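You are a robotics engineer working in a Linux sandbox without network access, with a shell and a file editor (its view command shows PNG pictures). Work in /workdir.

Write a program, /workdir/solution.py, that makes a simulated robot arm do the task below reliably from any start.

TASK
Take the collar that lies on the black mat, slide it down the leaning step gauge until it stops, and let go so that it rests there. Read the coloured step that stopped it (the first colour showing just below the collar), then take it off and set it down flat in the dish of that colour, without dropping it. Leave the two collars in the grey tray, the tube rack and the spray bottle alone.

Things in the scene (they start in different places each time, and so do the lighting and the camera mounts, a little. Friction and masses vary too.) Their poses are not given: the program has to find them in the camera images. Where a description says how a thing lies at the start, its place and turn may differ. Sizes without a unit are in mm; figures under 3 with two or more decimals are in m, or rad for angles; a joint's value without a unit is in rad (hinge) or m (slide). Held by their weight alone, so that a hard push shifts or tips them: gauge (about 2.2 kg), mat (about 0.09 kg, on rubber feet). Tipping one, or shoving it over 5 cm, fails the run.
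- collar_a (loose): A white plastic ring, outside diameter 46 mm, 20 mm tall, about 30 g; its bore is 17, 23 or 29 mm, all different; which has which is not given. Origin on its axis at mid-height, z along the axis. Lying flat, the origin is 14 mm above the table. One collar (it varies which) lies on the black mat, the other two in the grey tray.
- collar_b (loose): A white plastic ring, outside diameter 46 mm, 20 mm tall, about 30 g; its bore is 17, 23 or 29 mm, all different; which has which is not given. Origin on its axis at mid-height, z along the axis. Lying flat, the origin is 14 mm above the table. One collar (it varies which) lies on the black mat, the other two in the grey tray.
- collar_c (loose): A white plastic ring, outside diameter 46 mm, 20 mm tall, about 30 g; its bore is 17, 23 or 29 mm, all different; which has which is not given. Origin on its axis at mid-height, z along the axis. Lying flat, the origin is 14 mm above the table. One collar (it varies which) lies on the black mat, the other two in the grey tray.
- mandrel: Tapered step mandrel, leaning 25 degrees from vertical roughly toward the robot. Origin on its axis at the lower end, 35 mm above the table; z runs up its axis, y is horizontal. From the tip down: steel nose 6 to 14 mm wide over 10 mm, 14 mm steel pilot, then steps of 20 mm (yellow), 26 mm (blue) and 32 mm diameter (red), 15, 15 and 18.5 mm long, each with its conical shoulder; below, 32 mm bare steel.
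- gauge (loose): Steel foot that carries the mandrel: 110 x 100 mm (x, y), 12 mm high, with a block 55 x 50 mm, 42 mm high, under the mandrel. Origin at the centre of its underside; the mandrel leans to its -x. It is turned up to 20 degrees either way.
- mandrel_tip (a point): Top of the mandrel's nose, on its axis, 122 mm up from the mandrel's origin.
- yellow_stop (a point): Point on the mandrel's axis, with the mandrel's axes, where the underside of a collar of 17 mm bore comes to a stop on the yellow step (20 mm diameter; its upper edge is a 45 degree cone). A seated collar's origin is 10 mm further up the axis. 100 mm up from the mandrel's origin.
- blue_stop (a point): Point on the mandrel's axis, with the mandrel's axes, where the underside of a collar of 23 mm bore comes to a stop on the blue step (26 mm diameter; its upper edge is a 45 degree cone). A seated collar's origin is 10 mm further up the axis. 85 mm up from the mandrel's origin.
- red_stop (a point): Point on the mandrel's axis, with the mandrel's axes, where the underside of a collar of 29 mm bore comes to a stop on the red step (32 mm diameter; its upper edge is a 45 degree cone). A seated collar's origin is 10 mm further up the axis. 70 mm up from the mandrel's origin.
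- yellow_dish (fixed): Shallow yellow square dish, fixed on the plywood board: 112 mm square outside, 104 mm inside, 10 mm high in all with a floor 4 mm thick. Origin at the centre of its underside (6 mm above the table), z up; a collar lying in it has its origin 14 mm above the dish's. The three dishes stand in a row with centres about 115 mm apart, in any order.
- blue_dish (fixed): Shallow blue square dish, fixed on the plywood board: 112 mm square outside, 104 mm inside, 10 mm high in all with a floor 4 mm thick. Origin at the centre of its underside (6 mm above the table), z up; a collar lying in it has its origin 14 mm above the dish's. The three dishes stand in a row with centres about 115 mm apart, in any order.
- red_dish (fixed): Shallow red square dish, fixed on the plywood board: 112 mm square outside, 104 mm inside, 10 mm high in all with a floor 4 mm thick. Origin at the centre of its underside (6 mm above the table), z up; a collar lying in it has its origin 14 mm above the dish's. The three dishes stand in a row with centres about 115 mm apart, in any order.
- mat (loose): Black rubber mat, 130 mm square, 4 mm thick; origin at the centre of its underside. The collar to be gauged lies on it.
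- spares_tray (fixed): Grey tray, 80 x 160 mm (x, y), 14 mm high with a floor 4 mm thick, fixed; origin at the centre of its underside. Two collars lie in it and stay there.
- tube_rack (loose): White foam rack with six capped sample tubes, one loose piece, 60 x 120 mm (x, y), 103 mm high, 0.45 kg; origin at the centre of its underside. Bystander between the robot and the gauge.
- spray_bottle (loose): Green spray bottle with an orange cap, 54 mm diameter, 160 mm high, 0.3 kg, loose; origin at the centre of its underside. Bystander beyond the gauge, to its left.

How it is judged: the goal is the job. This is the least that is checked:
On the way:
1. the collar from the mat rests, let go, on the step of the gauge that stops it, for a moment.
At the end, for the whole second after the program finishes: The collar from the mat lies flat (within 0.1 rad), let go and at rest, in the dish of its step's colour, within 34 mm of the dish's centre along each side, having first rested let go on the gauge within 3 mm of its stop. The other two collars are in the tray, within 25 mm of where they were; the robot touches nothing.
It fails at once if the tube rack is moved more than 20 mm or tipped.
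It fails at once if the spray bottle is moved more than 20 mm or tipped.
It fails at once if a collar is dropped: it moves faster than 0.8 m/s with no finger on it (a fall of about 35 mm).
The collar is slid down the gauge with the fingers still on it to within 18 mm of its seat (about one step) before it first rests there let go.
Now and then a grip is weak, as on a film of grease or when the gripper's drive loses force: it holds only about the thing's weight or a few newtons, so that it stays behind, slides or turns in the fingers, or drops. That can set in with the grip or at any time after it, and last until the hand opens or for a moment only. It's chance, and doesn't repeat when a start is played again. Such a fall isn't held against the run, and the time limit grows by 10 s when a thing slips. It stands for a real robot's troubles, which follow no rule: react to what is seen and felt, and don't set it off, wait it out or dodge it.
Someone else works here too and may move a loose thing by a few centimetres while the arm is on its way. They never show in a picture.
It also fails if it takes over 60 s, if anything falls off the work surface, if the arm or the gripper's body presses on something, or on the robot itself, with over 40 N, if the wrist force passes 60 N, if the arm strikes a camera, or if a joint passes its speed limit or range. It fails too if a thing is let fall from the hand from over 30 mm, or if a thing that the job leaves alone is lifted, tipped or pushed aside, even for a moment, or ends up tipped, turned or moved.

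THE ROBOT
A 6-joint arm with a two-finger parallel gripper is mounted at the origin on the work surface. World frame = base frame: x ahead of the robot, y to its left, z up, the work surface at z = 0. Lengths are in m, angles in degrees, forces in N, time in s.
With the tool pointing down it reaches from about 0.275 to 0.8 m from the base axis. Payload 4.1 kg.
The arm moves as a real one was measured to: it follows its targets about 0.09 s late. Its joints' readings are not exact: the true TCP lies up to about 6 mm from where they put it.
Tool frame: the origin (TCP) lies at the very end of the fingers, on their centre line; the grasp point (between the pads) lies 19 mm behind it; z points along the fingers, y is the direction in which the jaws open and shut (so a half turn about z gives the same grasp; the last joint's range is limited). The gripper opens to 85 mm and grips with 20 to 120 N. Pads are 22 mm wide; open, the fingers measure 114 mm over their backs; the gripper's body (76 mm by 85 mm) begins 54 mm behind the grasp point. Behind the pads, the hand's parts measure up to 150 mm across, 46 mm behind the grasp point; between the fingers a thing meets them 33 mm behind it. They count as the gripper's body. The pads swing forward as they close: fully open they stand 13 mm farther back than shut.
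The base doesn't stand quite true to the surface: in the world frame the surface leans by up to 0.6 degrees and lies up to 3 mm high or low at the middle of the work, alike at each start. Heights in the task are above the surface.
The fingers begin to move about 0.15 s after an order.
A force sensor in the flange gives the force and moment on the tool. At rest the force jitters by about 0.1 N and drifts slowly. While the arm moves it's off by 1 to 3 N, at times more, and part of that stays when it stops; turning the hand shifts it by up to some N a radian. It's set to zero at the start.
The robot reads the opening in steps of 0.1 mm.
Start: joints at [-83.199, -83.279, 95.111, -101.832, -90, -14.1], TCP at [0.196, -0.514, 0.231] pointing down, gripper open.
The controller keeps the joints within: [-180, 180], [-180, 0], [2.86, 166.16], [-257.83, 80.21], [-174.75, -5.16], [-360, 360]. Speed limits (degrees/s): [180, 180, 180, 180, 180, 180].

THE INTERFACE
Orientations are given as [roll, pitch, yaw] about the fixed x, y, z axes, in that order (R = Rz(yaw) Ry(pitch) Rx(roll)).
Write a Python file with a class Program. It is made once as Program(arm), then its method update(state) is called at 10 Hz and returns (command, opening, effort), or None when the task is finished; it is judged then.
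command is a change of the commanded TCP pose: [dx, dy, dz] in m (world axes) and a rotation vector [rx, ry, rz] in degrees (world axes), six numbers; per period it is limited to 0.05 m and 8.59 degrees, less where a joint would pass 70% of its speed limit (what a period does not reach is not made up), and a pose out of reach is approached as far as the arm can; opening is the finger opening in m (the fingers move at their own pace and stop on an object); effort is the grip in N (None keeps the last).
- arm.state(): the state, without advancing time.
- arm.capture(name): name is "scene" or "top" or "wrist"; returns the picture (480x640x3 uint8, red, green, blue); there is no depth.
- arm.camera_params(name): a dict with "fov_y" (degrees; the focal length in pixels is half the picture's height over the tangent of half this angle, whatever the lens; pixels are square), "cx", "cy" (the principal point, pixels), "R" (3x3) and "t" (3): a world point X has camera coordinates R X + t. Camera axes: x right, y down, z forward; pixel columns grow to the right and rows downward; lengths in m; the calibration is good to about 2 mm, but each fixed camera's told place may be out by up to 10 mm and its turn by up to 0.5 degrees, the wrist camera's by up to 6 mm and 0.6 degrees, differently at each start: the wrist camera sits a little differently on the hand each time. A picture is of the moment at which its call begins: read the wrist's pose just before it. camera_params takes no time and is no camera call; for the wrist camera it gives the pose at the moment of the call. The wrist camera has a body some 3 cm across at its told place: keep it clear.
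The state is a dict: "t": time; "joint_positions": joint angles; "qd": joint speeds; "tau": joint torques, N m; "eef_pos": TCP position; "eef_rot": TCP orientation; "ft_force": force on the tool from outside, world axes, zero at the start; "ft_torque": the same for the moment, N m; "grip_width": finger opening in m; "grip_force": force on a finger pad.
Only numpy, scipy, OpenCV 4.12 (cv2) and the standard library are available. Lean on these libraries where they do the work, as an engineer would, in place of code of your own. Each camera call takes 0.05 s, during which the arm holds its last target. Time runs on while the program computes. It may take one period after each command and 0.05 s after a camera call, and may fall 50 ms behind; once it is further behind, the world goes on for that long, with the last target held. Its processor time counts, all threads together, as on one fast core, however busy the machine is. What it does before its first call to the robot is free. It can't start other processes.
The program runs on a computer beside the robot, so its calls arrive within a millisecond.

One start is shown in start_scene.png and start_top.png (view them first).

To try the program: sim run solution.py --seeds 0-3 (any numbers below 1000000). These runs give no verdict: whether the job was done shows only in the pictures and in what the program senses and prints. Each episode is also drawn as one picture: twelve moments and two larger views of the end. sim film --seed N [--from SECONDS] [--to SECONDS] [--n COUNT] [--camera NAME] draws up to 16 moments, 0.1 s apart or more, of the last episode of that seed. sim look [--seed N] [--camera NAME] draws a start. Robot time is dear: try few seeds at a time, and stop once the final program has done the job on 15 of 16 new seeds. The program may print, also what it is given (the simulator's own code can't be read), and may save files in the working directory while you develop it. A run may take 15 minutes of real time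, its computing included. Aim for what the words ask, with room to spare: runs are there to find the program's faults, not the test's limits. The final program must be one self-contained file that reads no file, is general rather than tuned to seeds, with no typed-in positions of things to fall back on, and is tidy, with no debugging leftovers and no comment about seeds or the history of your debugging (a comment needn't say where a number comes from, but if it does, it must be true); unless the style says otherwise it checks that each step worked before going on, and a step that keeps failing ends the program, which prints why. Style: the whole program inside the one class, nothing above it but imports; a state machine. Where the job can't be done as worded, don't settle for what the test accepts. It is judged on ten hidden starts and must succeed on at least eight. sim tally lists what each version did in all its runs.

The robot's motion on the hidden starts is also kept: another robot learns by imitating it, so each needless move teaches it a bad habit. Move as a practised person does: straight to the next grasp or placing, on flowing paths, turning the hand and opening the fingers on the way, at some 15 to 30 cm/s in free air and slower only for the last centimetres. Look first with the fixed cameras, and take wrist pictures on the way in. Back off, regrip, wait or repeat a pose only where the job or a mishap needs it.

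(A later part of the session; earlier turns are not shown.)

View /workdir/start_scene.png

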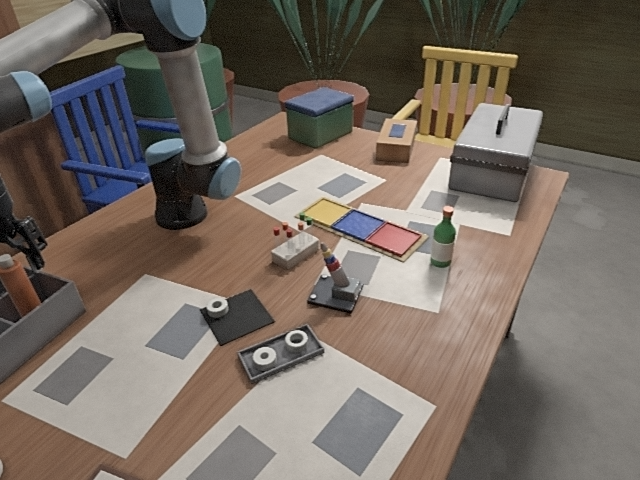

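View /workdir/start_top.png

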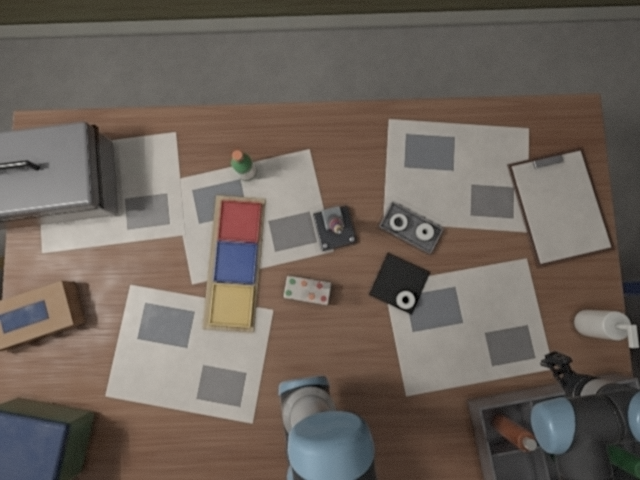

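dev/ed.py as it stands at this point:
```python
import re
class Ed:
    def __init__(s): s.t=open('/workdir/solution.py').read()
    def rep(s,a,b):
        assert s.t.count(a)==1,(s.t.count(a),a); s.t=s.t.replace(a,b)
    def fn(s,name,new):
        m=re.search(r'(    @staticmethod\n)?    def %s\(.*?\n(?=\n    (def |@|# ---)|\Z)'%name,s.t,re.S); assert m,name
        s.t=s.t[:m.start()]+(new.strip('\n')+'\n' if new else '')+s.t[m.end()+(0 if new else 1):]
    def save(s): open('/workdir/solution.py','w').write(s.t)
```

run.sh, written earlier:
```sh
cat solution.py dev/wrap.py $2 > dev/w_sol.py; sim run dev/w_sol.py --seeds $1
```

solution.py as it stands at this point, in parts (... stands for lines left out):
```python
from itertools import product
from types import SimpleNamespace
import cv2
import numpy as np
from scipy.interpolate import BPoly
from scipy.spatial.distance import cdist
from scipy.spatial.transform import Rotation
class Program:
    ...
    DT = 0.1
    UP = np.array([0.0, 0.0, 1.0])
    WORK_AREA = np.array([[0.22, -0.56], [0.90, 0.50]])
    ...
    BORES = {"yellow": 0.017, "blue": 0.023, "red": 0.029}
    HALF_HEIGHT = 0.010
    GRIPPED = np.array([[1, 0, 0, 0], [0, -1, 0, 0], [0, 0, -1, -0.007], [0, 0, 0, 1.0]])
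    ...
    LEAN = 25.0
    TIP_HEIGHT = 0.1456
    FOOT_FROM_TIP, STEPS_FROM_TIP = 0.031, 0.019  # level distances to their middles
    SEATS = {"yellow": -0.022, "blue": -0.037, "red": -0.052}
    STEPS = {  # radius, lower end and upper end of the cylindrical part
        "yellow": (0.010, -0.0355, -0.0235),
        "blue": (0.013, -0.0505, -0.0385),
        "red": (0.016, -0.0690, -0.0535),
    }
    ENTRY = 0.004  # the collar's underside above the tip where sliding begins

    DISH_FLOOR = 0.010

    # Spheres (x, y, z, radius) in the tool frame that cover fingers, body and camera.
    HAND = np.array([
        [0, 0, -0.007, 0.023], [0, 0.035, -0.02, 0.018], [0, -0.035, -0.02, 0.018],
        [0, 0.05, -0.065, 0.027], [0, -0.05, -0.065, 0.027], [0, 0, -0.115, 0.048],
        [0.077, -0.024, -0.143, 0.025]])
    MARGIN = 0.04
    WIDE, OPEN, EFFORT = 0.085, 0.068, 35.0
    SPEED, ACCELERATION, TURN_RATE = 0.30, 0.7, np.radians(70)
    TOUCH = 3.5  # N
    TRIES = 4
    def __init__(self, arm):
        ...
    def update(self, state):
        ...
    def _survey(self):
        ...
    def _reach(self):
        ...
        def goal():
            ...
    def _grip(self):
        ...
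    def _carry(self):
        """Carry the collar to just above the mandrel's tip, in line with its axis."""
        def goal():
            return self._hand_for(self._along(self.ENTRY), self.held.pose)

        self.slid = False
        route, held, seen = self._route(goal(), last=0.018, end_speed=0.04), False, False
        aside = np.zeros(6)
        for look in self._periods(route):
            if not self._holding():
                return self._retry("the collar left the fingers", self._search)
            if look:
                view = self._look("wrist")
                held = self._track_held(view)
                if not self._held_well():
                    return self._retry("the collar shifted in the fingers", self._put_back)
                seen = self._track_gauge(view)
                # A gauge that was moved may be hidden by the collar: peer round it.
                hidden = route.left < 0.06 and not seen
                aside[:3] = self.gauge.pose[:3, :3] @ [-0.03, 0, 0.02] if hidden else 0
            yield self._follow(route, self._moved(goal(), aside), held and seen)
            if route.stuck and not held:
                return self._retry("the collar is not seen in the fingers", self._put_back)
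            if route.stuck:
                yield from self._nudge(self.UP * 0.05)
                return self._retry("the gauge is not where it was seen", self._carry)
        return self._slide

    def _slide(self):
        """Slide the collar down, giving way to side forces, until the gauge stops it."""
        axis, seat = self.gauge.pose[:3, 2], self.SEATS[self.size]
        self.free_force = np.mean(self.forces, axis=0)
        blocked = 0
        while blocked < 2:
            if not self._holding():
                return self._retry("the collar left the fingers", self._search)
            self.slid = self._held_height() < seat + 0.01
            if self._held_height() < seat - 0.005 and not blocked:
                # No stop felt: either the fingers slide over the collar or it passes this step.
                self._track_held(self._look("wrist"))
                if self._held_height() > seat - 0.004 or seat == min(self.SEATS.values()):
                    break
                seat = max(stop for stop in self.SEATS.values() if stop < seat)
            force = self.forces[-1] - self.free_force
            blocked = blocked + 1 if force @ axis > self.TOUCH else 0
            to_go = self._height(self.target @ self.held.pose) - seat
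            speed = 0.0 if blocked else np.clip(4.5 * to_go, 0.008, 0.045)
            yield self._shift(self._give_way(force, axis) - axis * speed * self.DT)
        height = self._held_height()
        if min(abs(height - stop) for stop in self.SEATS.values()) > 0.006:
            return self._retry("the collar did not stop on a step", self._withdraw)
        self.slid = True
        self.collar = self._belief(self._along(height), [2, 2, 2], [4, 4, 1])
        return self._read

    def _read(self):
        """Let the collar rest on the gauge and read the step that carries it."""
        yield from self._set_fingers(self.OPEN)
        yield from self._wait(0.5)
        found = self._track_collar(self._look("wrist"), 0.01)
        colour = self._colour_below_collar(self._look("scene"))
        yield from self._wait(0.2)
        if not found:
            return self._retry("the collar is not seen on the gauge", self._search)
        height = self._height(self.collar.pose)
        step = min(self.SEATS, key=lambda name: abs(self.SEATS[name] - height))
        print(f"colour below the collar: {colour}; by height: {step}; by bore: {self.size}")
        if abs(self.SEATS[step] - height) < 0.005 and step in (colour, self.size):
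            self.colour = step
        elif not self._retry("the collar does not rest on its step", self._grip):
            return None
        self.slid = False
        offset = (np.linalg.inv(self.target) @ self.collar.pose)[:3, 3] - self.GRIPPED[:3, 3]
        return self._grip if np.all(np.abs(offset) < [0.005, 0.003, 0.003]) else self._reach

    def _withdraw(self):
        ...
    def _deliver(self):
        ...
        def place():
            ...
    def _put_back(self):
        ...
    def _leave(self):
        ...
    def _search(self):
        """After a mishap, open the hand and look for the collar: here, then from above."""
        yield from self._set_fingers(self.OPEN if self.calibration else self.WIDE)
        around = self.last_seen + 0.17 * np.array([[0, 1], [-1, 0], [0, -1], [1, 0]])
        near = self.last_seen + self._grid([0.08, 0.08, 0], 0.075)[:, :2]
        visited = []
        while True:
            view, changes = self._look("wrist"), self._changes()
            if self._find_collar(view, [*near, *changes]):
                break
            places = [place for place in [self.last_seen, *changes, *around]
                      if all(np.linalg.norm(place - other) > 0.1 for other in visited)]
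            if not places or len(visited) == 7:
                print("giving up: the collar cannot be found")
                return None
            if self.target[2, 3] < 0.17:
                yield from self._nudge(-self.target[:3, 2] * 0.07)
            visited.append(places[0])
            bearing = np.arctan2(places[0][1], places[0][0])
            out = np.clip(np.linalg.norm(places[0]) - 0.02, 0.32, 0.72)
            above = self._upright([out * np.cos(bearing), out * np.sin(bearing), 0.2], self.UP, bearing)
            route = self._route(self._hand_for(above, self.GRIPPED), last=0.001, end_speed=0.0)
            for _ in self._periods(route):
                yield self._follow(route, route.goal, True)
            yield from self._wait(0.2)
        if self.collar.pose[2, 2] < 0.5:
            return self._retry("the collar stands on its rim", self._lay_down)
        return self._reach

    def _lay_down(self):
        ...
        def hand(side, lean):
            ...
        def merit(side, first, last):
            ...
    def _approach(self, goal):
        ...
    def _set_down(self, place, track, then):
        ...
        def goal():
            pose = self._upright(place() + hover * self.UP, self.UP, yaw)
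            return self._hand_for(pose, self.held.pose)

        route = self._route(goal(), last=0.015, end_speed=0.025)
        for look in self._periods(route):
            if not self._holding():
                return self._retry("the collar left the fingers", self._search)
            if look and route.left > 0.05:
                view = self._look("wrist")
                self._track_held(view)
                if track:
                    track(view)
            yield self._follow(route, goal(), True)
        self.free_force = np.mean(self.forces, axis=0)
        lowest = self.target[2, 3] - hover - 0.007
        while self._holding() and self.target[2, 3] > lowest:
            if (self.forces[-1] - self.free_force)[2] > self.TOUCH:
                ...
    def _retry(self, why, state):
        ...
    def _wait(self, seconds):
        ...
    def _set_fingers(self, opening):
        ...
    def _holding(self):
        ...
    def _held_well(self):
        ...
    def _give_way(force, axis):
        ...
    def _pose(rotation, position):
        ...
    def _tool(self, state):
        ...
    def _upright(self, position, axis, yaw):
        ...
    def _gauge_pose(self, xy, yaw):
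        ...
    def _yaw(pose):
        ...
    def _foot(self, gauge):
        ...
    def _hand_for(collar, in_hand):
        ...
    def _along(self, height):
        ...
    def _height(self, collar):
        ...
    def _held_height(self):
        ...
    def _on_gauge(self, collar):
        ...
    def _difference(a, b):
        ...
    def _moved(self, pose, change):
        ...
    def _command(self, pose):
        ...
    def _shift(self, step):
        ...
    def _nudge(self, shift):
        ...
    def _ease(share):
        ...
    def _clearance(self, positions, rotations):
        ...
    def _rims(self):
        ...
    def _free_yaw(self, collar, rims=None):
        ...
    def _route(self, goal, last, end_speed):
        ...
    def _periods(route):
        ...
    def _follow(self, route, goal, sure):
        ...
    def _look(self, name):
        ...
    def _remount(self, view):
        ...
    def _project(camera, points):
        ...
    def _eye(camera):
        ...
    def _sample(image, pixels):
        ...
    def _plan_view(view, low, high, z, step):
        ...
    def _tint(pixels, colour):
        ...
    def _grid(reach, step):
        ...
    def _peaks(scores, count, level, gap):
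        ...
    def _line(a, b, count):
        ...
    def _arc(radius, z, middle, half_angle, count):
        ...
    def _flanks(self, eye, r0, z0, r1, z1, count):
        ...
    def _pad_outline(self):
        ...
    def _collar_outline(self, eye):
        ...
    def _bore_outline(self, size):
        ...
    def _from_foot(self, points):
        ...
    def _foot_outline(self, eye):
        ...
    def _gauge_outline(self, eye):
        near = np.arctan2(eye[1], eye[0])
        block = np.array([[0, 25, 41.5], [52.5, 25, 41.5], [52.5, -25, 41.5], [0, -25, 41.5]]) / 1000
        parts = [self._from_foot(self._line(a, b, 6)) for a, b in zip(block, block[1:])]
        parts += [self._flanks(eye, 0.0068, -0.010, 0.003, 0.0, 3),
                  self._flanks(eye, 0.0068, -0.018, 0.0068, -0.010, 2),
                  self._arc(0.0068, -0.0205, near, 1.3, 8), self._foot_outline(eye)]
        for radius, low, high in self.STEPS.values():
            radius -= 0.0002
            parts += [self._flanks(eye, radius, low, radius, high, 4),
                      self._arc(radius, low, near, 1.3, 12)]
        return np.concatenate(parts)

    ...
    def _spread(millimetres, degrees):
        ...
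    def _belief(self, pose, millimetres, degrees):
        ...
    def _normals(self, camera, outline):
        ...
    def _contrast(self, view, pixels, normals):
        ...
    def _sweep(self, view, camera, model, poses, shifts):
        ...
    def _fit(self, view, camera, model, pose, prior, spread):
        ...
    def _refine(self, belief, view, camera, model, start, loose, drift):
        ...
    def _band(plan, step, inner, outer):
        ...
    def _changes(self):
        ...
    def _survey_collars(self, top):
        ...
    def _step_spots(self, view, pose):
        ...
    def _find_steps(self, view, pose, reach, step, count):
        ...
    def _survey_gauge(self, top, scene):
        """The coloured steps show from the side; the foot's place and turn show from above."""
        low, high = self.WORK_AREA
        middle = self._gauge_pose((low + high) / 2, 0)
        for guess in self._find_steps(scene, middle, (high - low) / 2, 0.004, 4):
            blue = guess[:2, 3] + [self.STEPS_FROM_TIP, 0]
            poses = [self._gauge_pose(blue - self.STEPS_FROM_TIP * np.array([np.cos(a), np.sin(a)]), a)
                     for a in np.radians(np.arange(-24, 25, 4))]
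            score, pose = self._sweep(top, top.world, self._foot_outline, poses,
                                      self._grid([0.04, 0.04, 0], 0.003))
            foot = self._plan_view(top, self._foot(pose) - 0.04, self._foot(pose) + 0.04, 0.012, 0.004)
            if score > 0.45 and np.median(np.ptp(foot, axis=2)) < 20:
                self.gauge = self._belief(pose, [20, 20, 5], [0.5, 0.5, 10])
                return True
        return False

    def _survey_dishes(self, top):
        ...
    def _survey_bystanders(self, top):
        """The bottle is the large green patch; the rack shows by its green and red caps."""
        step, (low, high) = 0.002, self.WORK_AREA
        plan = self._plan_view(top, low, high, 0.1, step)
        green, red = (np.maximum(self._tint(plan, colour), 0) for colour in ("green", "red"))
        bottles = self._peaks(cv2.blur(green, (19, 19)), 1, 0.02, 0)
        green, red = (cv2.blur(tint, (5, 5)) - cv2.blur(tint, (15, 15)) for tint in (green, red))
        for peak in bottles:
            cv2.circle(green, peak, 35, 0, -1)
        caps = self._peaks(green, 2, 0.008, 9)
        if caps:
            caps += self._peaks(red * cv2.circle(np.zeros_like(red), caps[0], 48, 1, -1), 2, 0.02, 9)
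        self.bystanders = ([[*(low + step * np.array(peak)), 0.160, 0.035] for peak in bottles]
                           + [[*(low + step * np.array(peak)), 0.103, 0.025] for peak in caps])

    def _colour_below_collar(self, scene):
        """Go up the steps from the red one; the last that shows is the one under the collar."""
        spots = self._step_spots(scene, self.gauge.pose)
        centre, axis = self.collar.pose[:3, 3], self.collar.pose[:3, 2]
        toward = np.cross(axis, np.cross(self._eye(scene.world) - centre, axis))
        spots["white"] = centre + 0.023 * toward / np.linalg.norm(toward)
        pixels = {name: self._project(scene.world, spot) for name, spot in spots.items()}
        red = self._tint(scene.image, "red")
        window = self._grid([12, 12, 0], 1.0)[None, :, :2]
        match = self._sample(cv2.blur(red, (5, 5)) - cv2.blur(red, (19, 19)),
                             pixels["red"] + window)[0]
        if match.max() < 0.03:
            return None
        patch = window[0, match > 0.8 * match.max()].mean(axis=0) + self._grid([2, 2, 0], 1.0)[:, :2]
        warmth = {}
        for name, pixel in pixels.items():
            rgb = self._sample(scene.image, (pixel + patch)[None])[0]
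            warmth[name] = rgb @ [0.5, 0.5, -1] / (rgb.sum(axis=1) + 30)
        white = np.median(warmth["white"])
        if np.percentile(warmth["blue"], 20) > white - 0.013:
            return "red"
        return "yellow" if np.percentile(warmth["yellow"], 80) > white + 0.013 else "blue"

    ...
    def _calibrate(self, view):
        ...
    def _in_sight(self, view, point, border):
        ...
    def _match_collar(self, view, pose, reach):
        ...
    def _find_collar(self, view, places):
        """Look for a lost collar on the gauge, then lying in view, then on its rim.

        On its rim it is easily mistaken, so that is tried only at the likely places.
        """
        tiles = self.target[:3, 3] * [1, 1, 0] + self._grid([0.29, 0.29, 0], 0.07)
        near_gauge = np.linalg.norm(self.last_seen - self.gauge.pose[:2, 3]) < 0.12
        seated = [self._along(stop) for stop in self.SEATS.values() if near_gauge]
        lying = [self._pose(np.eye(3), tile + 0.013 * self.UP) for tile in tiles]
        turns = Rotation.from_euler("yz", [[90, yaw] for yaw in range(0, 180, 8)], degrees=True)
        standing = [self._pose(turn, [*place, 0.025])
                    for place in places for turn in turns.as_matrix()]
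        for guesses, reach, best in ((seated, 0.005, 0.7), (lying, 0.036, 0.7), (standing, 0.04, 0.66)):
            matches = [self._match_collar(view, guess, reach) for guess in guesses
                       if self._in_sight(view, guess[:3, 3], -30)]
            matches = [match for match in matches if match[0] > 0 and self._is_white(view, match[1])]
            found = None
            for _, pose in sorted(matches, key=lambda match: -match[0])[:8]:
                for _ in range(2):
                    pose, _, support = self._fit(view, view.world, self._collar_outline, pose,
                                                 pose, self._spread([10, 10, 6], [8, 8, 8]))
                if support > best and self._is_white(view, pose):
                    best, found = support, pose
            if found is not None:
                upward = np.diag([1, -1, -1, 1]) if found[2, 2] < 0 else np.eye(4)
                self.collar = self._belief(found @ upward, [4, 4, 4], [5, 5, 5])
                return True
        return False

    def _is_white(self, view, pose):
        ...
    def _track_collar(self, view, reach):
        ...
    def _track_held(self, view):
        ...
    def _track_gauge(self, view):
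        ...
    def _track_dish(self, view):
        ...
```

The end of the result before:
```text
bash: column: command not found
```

```bash
cd /workdir/dev && paste a.txt b.txt | awk -F'\t' '{printf "%-62s %s\n",$1,$2}'
```

```text
0001_5558 yellow - - -4,-20 -7,-16 -5,-15                      0001_5558 yellow - - -4,-20 -7,-16 -5,-15
0017_5883 red - - -12,-5 -13,-4 -13,-4                         0017_5883 red - - -12,-5 -13,-4 -13,-4
0091_5584 blue - - -5,-1 -5,0 -4,-1                            0091_5584 blue - - -5,-1 -5,0 -4,-1
0101_5531 yellow - - - -13,-3 -13,-1 -12,-1                    0101_5531 yellow - - - -13,-3 -13,-1 -12,-1
0183_5273 blue - 4,-2 5,2 7,4 8,1                              0183_5273 blue - 4,-2 5,2 7,4 8,1
0189_5391 blue - - - 3,13 4,13                                 0189_5391 blue - - - 3,13 4,13
0209_5493 red - - - 2,-2 3,-1 5,-3                             0209_5493 red - - - 2,-2 3,-1 5,-3
0226_5659 blue - - -9,4 -9,7 -9,7                              0226_5659 blue - - -9,4 -9,7 -9,7
0235_5712 blue - - -3,4 -2,3 -2,6                              0235_5712 blue - - -3,4 -2,3 -2,6
0279_5359 red - - - 5,7 6,7                                    0279_5359 red - - - 5,7 6,7
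0293_5604 yellow -2,-11 -2,-10 -                               0293_5604 yellow -2,-11 -2,-10 -0,-8
0305_5717 blue - - - -3,0 -2,1                                 0305_5717 blue - - - -3,0 -2,1
0310_5769 yellow - - - -11,-7 -11,-7 -10,-5 -10,-6             0310_5769 yellow - - - -11,-7 -11,-7 -10,-5 -10,-6
0332_5363 yellow - - - -1,3 -1,4                               0332_5363 yellow - - -1,1 -1,3 -1,4
0345_5404 blue -4,0 -5,4 -4,5 -                                0345_5404 blue -4,0 -5,4 -4,5 -3,5
0375_5567 red - - - - - - 1,-7                                 0375_5567 red - - - - - - 1,-7
0376_5598 yellow - -1,5 -3,6 -3,7                              0376_5598 yellow - -1,5 -3,6 -3,7
0408_5477 red - - -11,7 -11,9 - -11,9 -                        0408_5477 red - - -11,7 -11,9 - -11,9 -
0435_5590 blue - - -8,1 -8,2 -8,2                              0435_5590 blue - - -8,1 -8,2 -8,2
0442_5508 red - - -7,1 -7,2 -8,2                               0442_5508 red - - -7,1 -7,2 -8,2
0514_5557 red - -3,4 -3,4 -3,5 -2,5                            0514_5557 red - -3,4 -3,4 -3,5 -3,5
0531_5557 yellow - 4,-13 3,-12 3,-11 3,-11                     0531_5557 yellow - 4,-13 3,-12 3,-11 3,-11
0554_5351 blue - - -7,9 -7,9 -6,9                              0554_5351 blue - - -7,9 -7,9 -6,9
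0576_5487 yellow - - -                                         0576_5487 yellow - - -18,-10
0620_5698 blue - - -2,2 -2,3 -2,4                              0620_5698 blue - - -2,2 -2,3 -2,4
0623_5639 red - - -1,7 -1,8                                    0623_5639 red - - -1,7 -1,8
```

```bash
cd /workdir/dev && python3 - <<'E'
from ed import Ed
e=Ed()
e.rep('white - 0.013','white - 0.0065'); e.rep('white + 0.013','white + 0.009')
e.rep('''    ENTRY = 0.004  # the collar's underside above the tip where sliding begins
''','''    ENTRY = 0.005  # the collar's underside above the tip where sliding begins
    ON_STEP = 0.0065  # how far a measured height may lie from a seat's
''')
e.rep('last=0.018, end_speed=0.04)','last=0.018, end_speed=0.025)')
e.rep('''            to_go = self._height(self.target @ self.held.pose) - seat
            speed = 0.0 if blocked else np.clip(4.5 * to_go, 0.008, 0.045)
''','''            height = self._height(self.target @ self.held.pose)
            fastest = 0.025 if height > -0.005 else 0.045  # gently onto the nose
            speed = 0.0 if blocked else np.clip(4.5 * (height - seat), 0.008, fastest)
''')
e.rep('for stop in self.SEATS.values()) > 0.006:','for stop in self.SEATS.values()) > self.ON_STEP:')
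e.rep('- height) < 0.005 and step','- height) < self.ON_STEP and step')
e.rep('[0.005, 0.003, 0.003]','[0.005, 0.003, 0.004]')
e.rep('''            yield self._follow(route, goal(), True)
        self.free_force = np.mean(self.forces, axis=0)
''','''            yield self._follow(route, goal(), True)
            if route.left < route.last and (self.forces[-1] - self.forces[0])[2] > 2 * self.TOUCH:
                break
        self.free_force = np.median(self.forces, axis=0)
''')
e.rep('''            above = self._upright([out * np.cos(bearing), out * np.sin(bearing), 0.2], self.UP, bearing)
''','''            spot = [out * np.cos(bearing), out * np.sin(bearing), 0.2]
            above = self._upright(spot, self.UP, bearing)
''')
e.rep('''        block = np.array([[0, 25, 41.5], [52.5, 25, 41.5], [52.5, -25, 41.5], [0, -25, 41.5]]) / 1000
''','''        block = np.array([[0, 1, 1], [1, 1, 1], [1, -1, 1], [0, -1, 1]]) * [0.0525, 0.025, 0.0415]
''')
e.rep('''            poses = [self._gauge_pose(blue - self.STEPS_FROM_TIP * np.array([np.cos(a), np.sin(a)]), a)
                     for a in np.radians(np.arange(-24, 25, 4))]
''','''            yaws = np.radians(np.arange(-24, 25, 4))
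            tips = blue - self.STEPS_FROM_TIP * np.column_stack([np.cos(yaws), np.sin(yaws)])
            poses = [self._gauge_pose(tip, yaw) for tip, yaw in zip(tips, yaws)]
''')
e.rep('''            foot = self._plan_view(top, self._foot(pose) - 0.04, self._foot(pose) + 0.04, 0.012, 0.004)
            if score > 0.45 and np.median(np.ptp(foot, axis=2)) < 20:
''','''            foot = self._foot(pose)
            steel = self._plan_view(top, foot - 0.04, foot + 0.04, 0.012, 0.004)
            if score > 0.45 and np.median(np.ptp(steel, axis=2)) < 20:
''')
e.rep('''            caps += self._peaks(red * cv2.circle(np.zeros_like(red), caps[0], 48, 1, -1), 2, 0.02, 9)
''','''            near_rack = cv2.circle(np.zeros_like(red), caps[0], 48, 1, -1)
            caps += self._peaks(red * near_rack, 2, 0.02, 9)
''')
e.rep('''        patch = window[0, match > 0.8 * match.max()].mean(axis=0) + self._grid([2, 2, 0], 1.0)[:, :2]
''','''        offset = window[0, match > 0.8 * match.max()].mean(axis=0)
        patch = offset + self._grid([2, 2, 0], 1.0)[:, :2]
''')
e.rep('''        for guesses, reach, best in ((seated, 0.005, 0.7), (lying, 0.036, 0.7), (standing, 0.04, 0.66)):
''','''        kinds = (seated, 0.005, 0.7), (lying, 0.036, 0.7), (standing, 0.04, 0.66)
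        for guesses, reach, best in kinds:
''')
e.rep('''            matches = [match for match in matches if match[0] > 0 and self._is_white(view, match[1])]
''','''            matches = [(score, pose) for score, pose in matches
                       if score > 0 and self._is_white(view, pose)]
''')
e.save()
E
cd ..; awk 'length>100{print FILENAME": "FNR": "length}' solution.py; python3 -m pyflakes solution.py 2>&1|head -3; python3 dev/t14.py | tail -3; sh dev/run.sh 40-43
```

```text
46 True [] [0.27, 0.38, 0.37] [124.  93.  87.] [0.11, 0.003] 5 cal 0.00 [0. 0. 0.]
47 True [] [0.33, 0.43, 0.4] [125.  83.  81.] [0.093, 0.002] 5 cal 0.00 [0. 0. 0.]
48 True [] [0.38, 0.36, 0.31] [111.  76.  76.] [0.089, 0.003] 5 cal 0.00 [0. 0. 0.]
seed 40: ran (14.35 s)
  peaks (forces smoothed over 0.04 s; joint_speed as a share of its limit): {'wrist_N': 14.68, 'joint_speed': 0.25}
  printed:
    colour below the collar: blue; by height: blue; by bore: blue
    done: the collar lies in the blue dish
    key 0318_5404 max cpu 0.042 0.00_reach 2.30_grip 2.80_carry 5.50_slide 6.80_read 8.00_grip 8.50_withdraw 9.20_deliver 12.40_leave 13.00end
seed 41: ran (13.75 s)
  peaks (forces smoothed over 0.04 s; joint_speed as a share of its limit): {'wrist_N': 14.16, 'joint_speed': 0.3}; upsets: ['gauge was moved 15 mm at 4.0 s']
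  printed:
    colour below the collar: yellow; by height: yellow; by bore: yellow
    done: the collar lies in the yellow dish
    key 0335_5531 max cpu 0.048 0.00_reach 2.30_grip 2.80_carry 5.35_slide 6.85_read 7.95_grip 8.45_withdraw 8.95_deliver 11.80_leave 12.40end
seed 42: ran (14.25 s)
  peaks (forces smoothed over 0.04 s; joint_speed as a share of its limit): {'wrist_N': 27.59, 'joint_speed': 0.28}
  printed:
    colour below the collar: blue; by height: blue; by bore: blue
    done: the collar lies in the blue dish
    key 0683_5773 max cpu 0.047 0.00_reach 2.40_grip 2.90_carry 5.10_slide 6.40_read 7.50_grip 8.00_withdraw 8.70_deliver 12.30_leave 12.90end
seed 43: ran (15.15 s)
  peaks (forces smoothed over 0.04 s; joint_speed as a share of its limit): {'wrist_N': 10.4, 'joint_speed': 0.25}
  printed:
    colour below the collar: red; by height: red; by bore: red
    done: the collar lies in the red dish
    key 0459_5509 max cpu 0.042 0.00_reach 2.20_grip 2.70_carry 5.40_slide 7.40_read 8.60_grip 9.10_withdraw 10.00_deliver 13.20_leave 13.80end
seed 40 drawn, picture: /workdir/pics/film_83_40.png
seed 41 drawn, picture: /workdir/pics/film_83_41.png
seed 42 drawn, picture: /workdir/pics/film_83_42.png
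seed 43 drawn, picture: /workdir/pics/film_83_43.png
4 run
```

```bash
cd /workdir; md5sum solution.py; sim run solution.py --seeds 200-207
```

```text
b705f359b4494ab4b33867468925776d  solution.py
seed 200: ran (14.7 s)
  peaks (forces smoothed over 0.04 s; joint_speed as a share of its limit): {'wrist_N': 7.29, 'joint_speed': 0.25}
  printed:
    colour below the collar: blue; by height: blue; by bore: blue
    done: the collar lies in the blue dish
seed 201: ran (14.85 s)
  peaks (forces smoothed over 0.04 s; joint_speed as a share of its limit): {'wrist_N': 16.62, 'joint_speed': 0.24}
  printed:
    colour below the collar: red; by height: red; by bore: red
    done: the collar lies in the red dish
seed 202: ran (15.0 s)
  peaks (forces smoothed over 0.04 s; joint_speed as a share of its limit): {'wrist_N': 10.88, 'joint_speed': 0.23}
  printed:
    colour below the collar: red; by height: red; by bore: red
    done: the collar lies in the red dish
seed 203: ran (14.85 s)
  peaks (forces smoothed over 0.04 s; joint_speed as a share of its limit): {'wrist_N': 20.41, 'joint_speed': 0.23}; upsets: ['gauge was moved 23 mm at 4.8 s']
  printed:
    colour below the collar: blue; by height: blue; by bore: blue
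    done: the collar lies in the blue dish
seed 204: ran (14.4 s)
  peaks (forces smoothed over 0.04 s; joint_speed as a share of its limit): {'wrist_N': 18.05, 'joint_speed': 0.22}
  printed:
    colour below the collar: yellow; by height: yellow; by bore: yellow
    done: the collar lies in the yellow dish
seed 205: ran (15.55 s)
  peaks (forces smoothed over 0.04 s; joint_speed as a share of its limit): {'wrist_N': 14.29, 'joint_speed': 0.21}; upsets: ['gauge was moved 21 mm at 4.9 s']
  printed:
    colour below the collar: blue; by height: blue; by bore: blue
    done: the collar lies in the blue dish
seed 206: ran (15.35 s)
  peaks (forces smoothed over 0.04 s; joint_speed as a share of its limit): {'wrist_N': 11.38, 'joint_speed': 0.25}; upsets: ['gauge was moved 22 mm at 5.3 s']
  printed:
    colour below the collar: red; by height: red; by bore: red
    done: the collar lies in the red dish
seed 207: ran (14.15 s)
  peaks (forces smoothed over 0.04 s; joint_speed as a share of its limit): {'wrist_N': 14.37, 'joint_speed': 0.27}; upsets: ['gauge was moved 16 mm at 4.5 s']
  printed:
    colour below the collar: yellow; by height: yellow; by bore: yellow
    done: the collar lies in the yellow dish
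seed 200 drawn, picture: /workdir/pics/film_91_200.png
seed 201 drawn, picture: /workdir/pics/film_91_201.png
seed 202 drawn, picture: /workdir/pics/film_91_202.png
seed 203 drawn, picture: /workdir/pics/film_91_203.png
seed 204 drawn, picture: /workdir/pics/film_91_204.png
seed 205 drawn, picture: /workdir/pics/film_91_205.png
seed 206 drawn, picture: /workdir/pics/film_91_206.png
seed 207 drawn, picture: /workdir/pics/film_91_207.png
8 run
```

View /workdir/pics/film_91_203.png

```bash
cd /workdir; sim run solution.py --seeds 208-215
```

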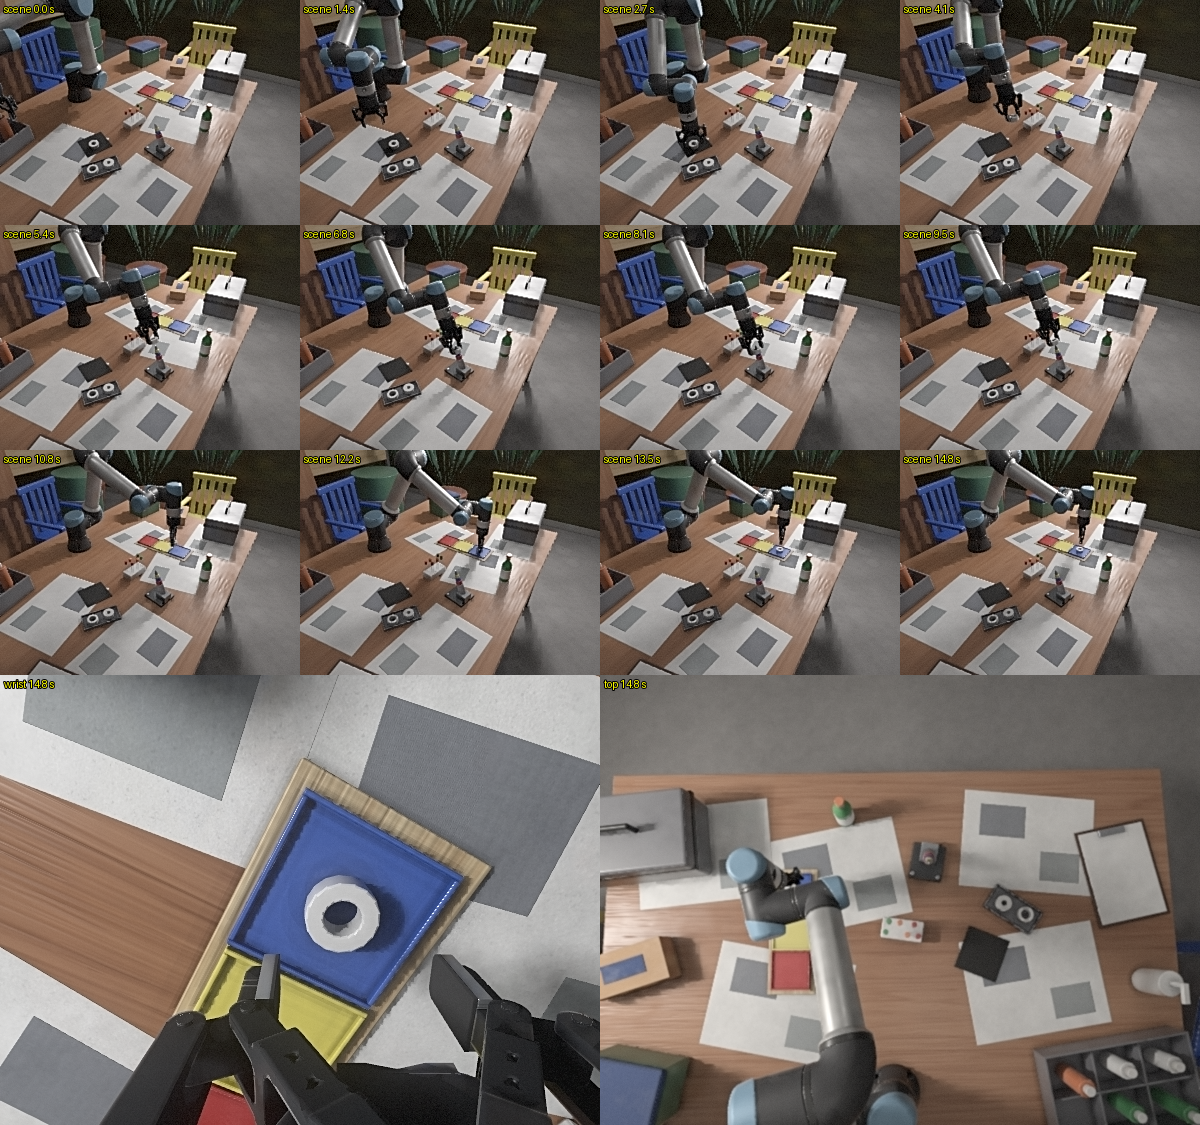

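```text
seed 208: ran (14.05 s)
  peaks (forces smoothed over 0.04 s; joint_speed as a share of its limit): {'wrist_N': 13.16, 'joint_speed': 0.39}
  printed:
    colour below the collar: yellow; by height: yellow; by bore: yellow
    done: the collar lies in the yellow dish
seed 209: ran (14.0 s)
  peaks (forces smoothed over 0.04 s; joint_speed as a share of its limit): {'wrist_N': 12.28, 'joint_speed': 0.31}
  printed:
    colour below the collar: yellow; by height: yellow; by bore: yellow
    done: the collar lies in the yellow dish
seed 210: ran (15.35 s)
  peaks (forces smoothed over 0.04 s; joint_speed as a share of its limit): {'wrist_N': 14.59, 'joint_speed': 0.29}; upsets: ['gauge was moved 23 mm at 4.6 s']
  printed:
    colour below the collar: red; by height: red; by bore: red
    done: the collar lies in the red dish
seed 211: ran (14.2 s)
  peaks (forces smoothed over 0.04 s; joint_speed as a share of its limit): {'wrist_N': 10.96, 'joint_speed': 0.32}; upsets: ['gauge was moved 22 mm at 4.9 s']
  printed:
    colour below the collar: yellow; by height: yellow; by bore: yellow
    done: the collar lies in the yellow dish
seed 212: ran (15.25 s)
  peaks (forces smoothed over 0.04 s; joint_speed as a share of its limit): {'wrist_N': 12.3, 'joint_speed': 0.31}
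  printed:
    colour below the collar: yellow; by height: red; by bore: red
    done: the collar lies in the red dish
seed 213: ran (15.0 s)
  peaks (forces smoothed over 0.04 s; joint_speed as a share of its limit): {'wrist_N': 13.49, 'joint_speed': 0.24}
  printed:
    colour below the collar: red; by height: red; by bore: red
    done: the collar lies in the red dish
seed 214: ran (17.36 s, 0.16 s of it while the program computed)
  peaks (forces smoothed over 0.04 s; joint_speed as a share of its limit): {'wrist_N': 14.19, 'joint_speed': 0.31}; upsets: ['gauge was moved 24 mm at 6.8 s']
  printed:
    3.0 s: the collar shifted in the fingers
    3.1 s: the collar left the fingers
    colour below the collar: blue; by height: blue; by bore: blue
    done: the collar lies in the blue dish
seed 215: ran (14.65 s)
  peaks (forces smoothed over 0.04 s; joint_speed as a share of its limit): {'wrist_N': 15.35, 'joint_speed': 0.21}; upsets: ['gauge was moved 25 mm at 4.5 s']
  printed:
    colour below the collar: blue; by height: blue; by bore: blue
    done: the collar lies in the blue dish
seed 208 drawn, picture: /workdir/pics/film_99_208.png
seed 209 drawn, picture: /workdir/pics/film_99_209.png
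seed 210 drawn, picture: /workdir/pics/film_99_210.png
seed 211 drawn, picture: /workdir/pics/film_99_211.png
seed 212 drawn, picture: /workdir/pics/film_99_212.png
seed 213 drawn, picture: /workdir/pics/film_99_213.png
seed 214 drawn, picture: /workdir/pics/film_99_214.png
seed 215 drawn, picture: /workdir/pics/film_99_215.png
8 run
```

```bash
cd /workdir; python3 - <<'E'
import cv2,glob,numpy as np
ims=[]
for s in range(200,216):
    im=cv2.imread(sorted(glob.glob(f'pics/film_*_{s}.png'))[-1])[675:]
    im=cv2.resize(im,None,fx=.55,fy=.55,interpolation=cv2.INTER_AREA);cv2.putText(im,str(s),(5,40),0,.8,(0,255,0),2);ims.append(im)
ims+=[ims[0]*0]*2
cv2.imwrite('dev/w.png',np.vstack([np.hstack(ims[i:i+3]) for i in range(0,18,3)]))
E
sim film --seed 214 --from 2.0 --to 5.0 --n 16 --camera wrist; sim film --seed 212 --from 7.6 --to 8.4 --n 2 --camera scene
```

View /workdir/dev/w.png

```text
picture: /workdir/pics/part_3_214.png
picture: /workdir/pics/part_4_212.png
```

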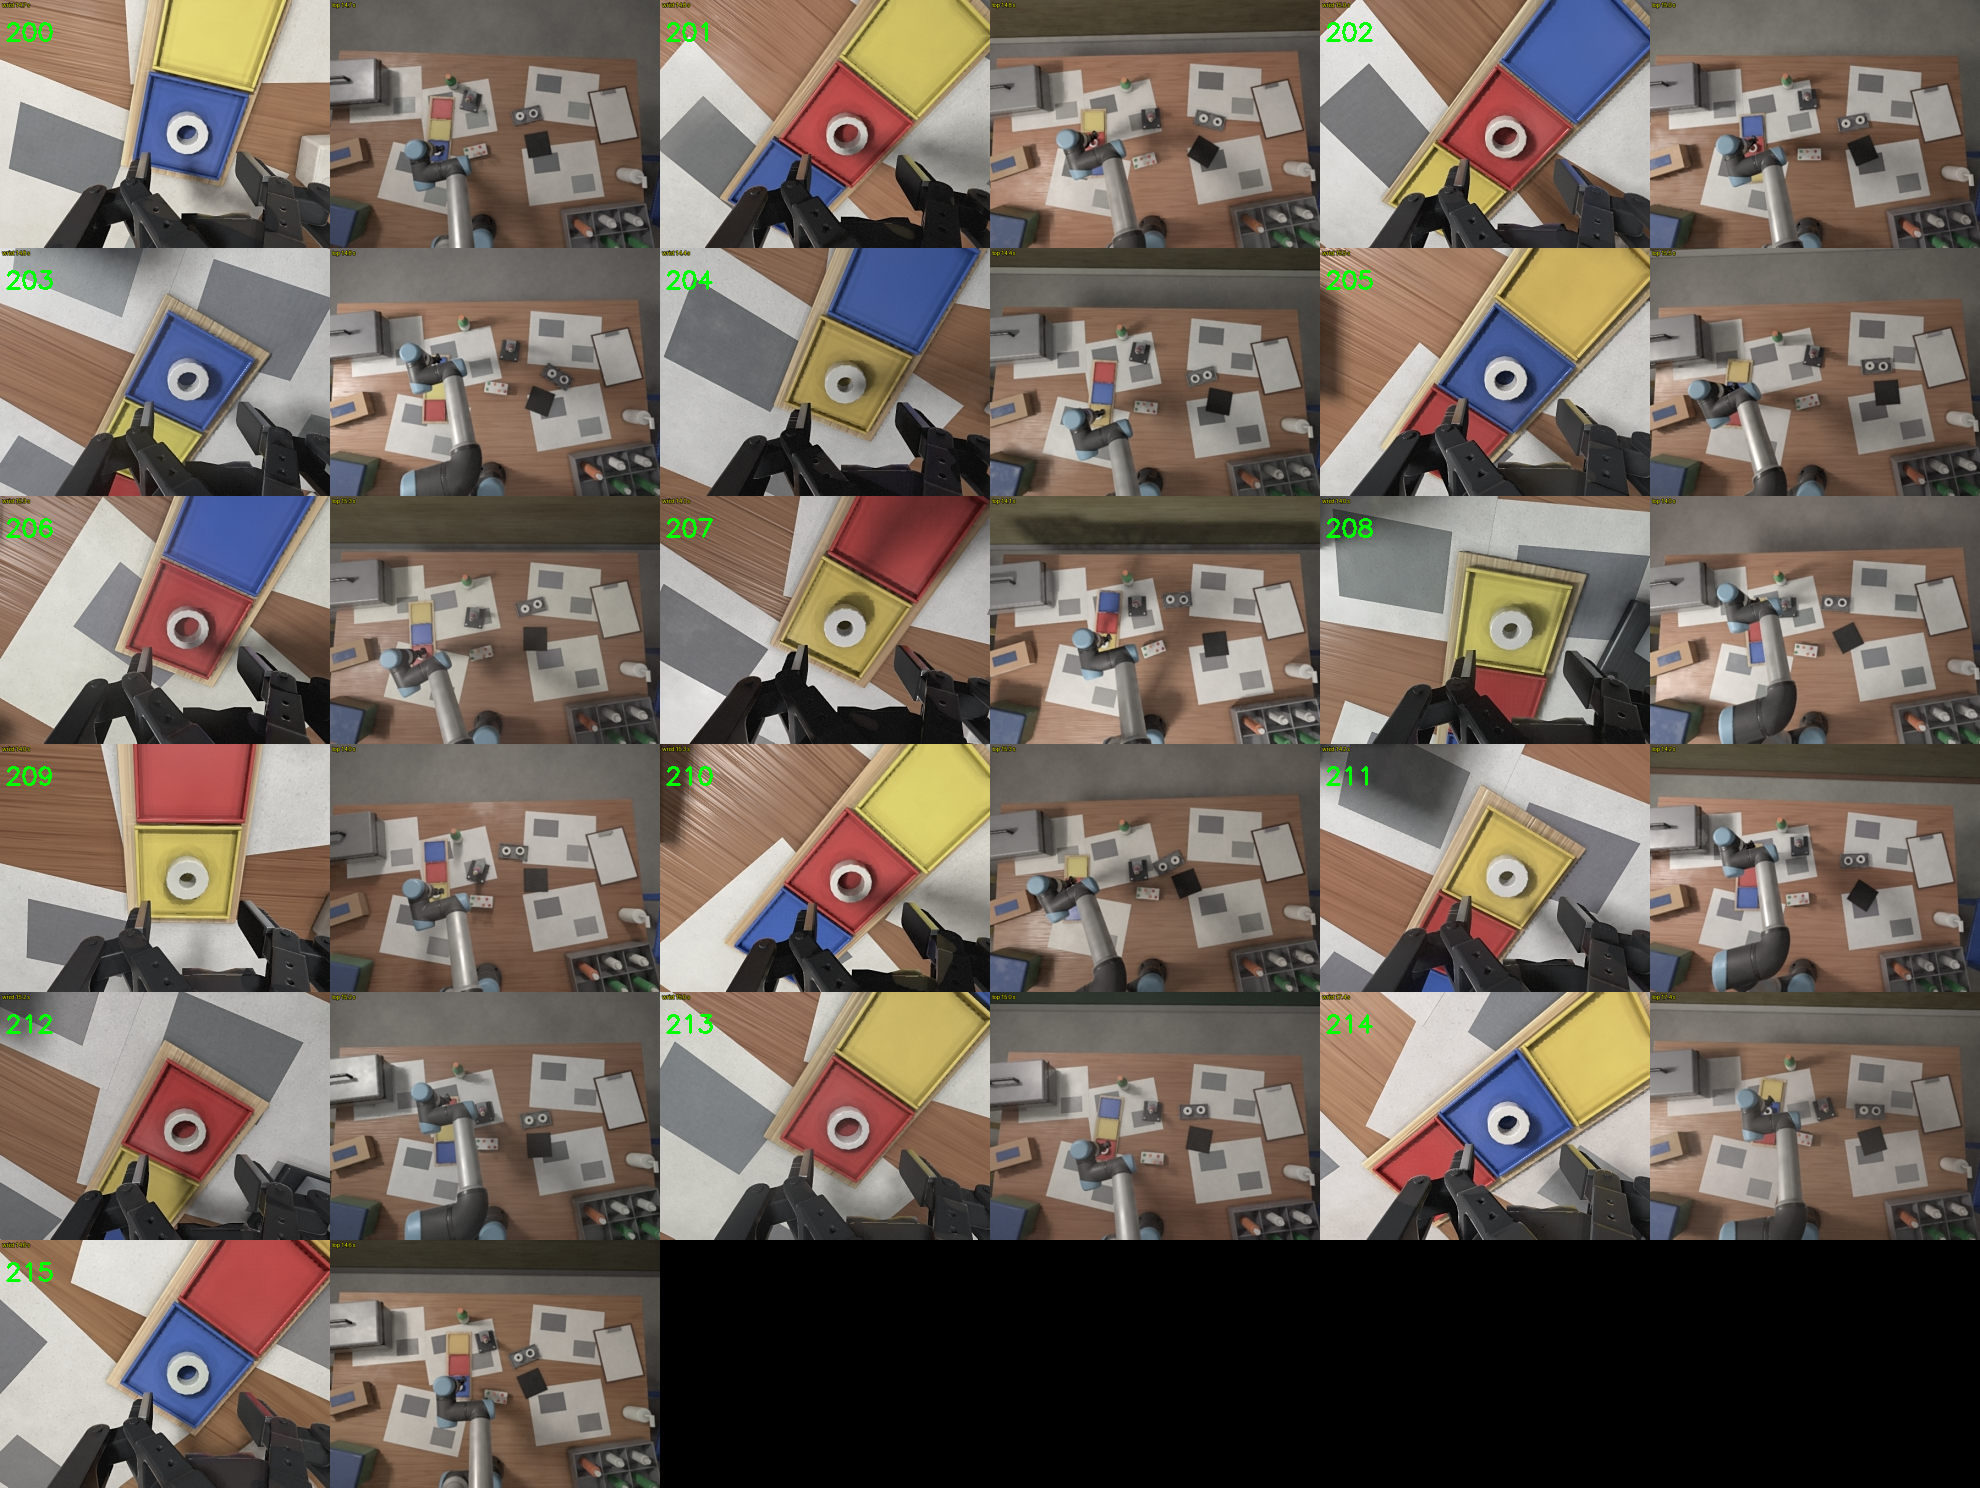

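View /workdir/pics/part_3_214.png

View /workdir/pics/part_4_212.png

```bash
cd /workdir; sim tally | tail -40; md5sum solution.py; grep -nE "seed|debug|open\(|pickle" solution.py; python3 - <<'E'
import re
t=open('solution.py').read()
for n in re.findall(r'def (_\w+)',t)+re.findall(r'\b([A-Z][A-Z_]+)\b',t):
    if len(re.findall(r'\b'+n+r'\b',t))<2: print('unused',n)
E
```

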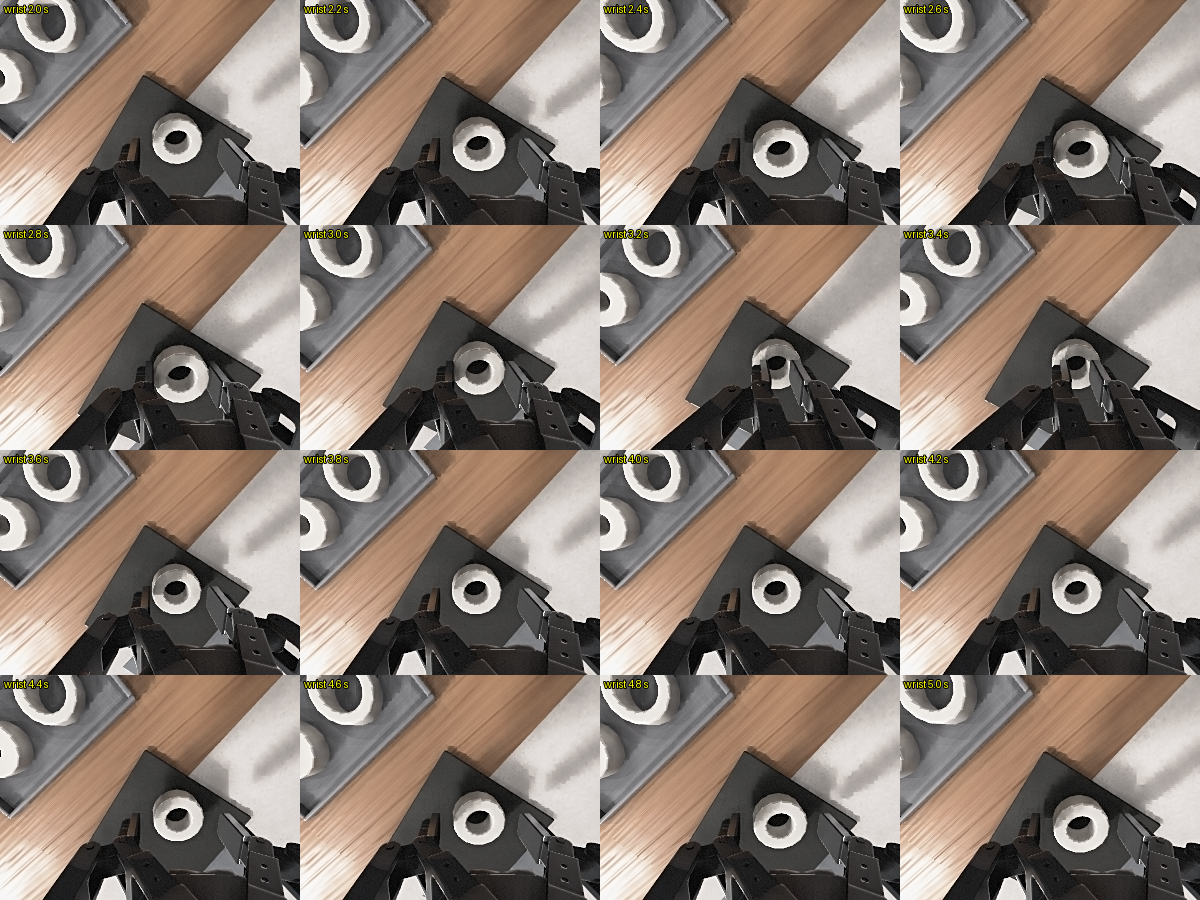

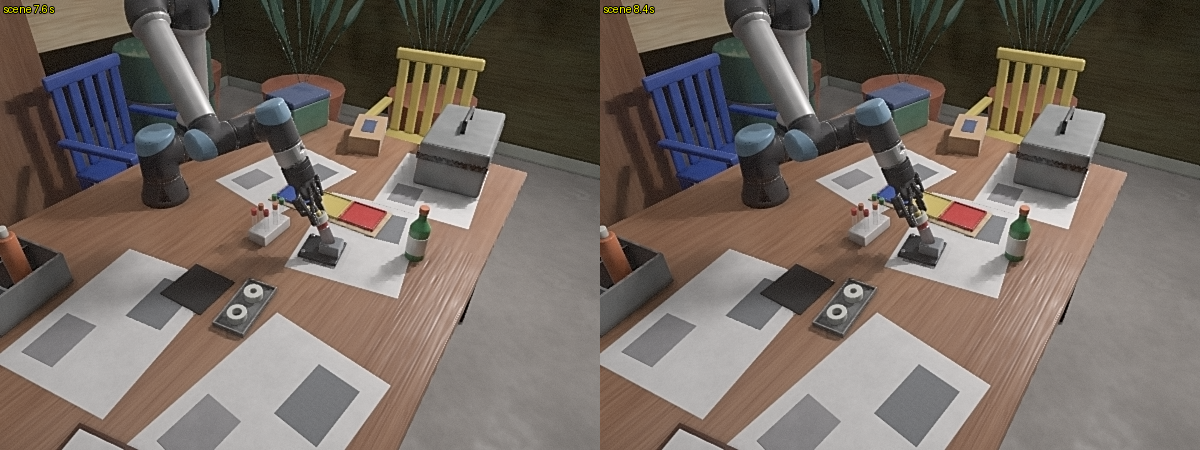

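```text
version 1, dev/cap.py: 2 runs, on seeds 0-1; peak wrist force 0 N, highest fall 0 mm, largest shift of a thing to be left alone 0 mm
version 2, dev/cap.py: 10 runs, on seeds 2-11; peak wrist force 0 N, highest fall 0 mm, largest shift of a thing to be left alone 0 mm
version 3, dev/e1.py: 3 runs, on seeds 0-2; peak wrist force 4 N, highest fall 0 mm, largest shift of a thing to be left alone 0 mm
version 4, dev/w_sol.py: 4 runs, on seeds 0-3; peak wrist force 37 N, highest fall 6 mm, largest shift of a thing to be left alone 0 mm
version 5, dev/w_sol.py: 9 runs, on seeds 1,4-11; peak wrist force 27 N, highest fall 0 mm, largest shift of a thing to be left alone 0 mm
version 6, dev/w_sol.py: 4 runs, on seeds 20-23; peak wrist force 19 N, highest fall 140 mm, largest shift of a thing to be left alone 0 mm
version 7, dev/w_sol.py: 6 runs, on seeds 23-28; peak wrist force 13 N, highest fall 140 mm, largest shift of a thing to be left alone 0 mm
version 8, dev/cap.py: 32 runs, on seeds 100-131; peak wrist force 0 N, highest fall 0 mm, largest shift of a thing to be left alone 0 mm
version 9, dev/w_sol.py: 3 runs, on seeds 23,28-29; peak wrist force 62 N, highest fall 140 mm, largest shift of a thing to be left alone 0 mm
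version 10, dev/w_sol.py: 6 runs, on seeds 23,29-33; peak wrist force 31 N, highest fall 139 mm, largest shift of a thing to be left alone 0 mm
version 11, dev/w_sol.py: 4 runs, on seeds 40-43; peak wrist force 28 N, highest fall 0 mm, largest shift of a thing to be left alone 0 mm
version 12, solution.py as it stands: 16 runs, on seeds 200-215; peak wrist force 20 N, highest fall 0 mm, largest shift of a thing to be left alone 0 mm
b705f359b4494ab4b33867468925776d  solution.py
unused __init__
unused WARP_INVERSE_MAP
unused RETR_EXTERNAL
unused CHAIN_APPROX_SIMPLE
```

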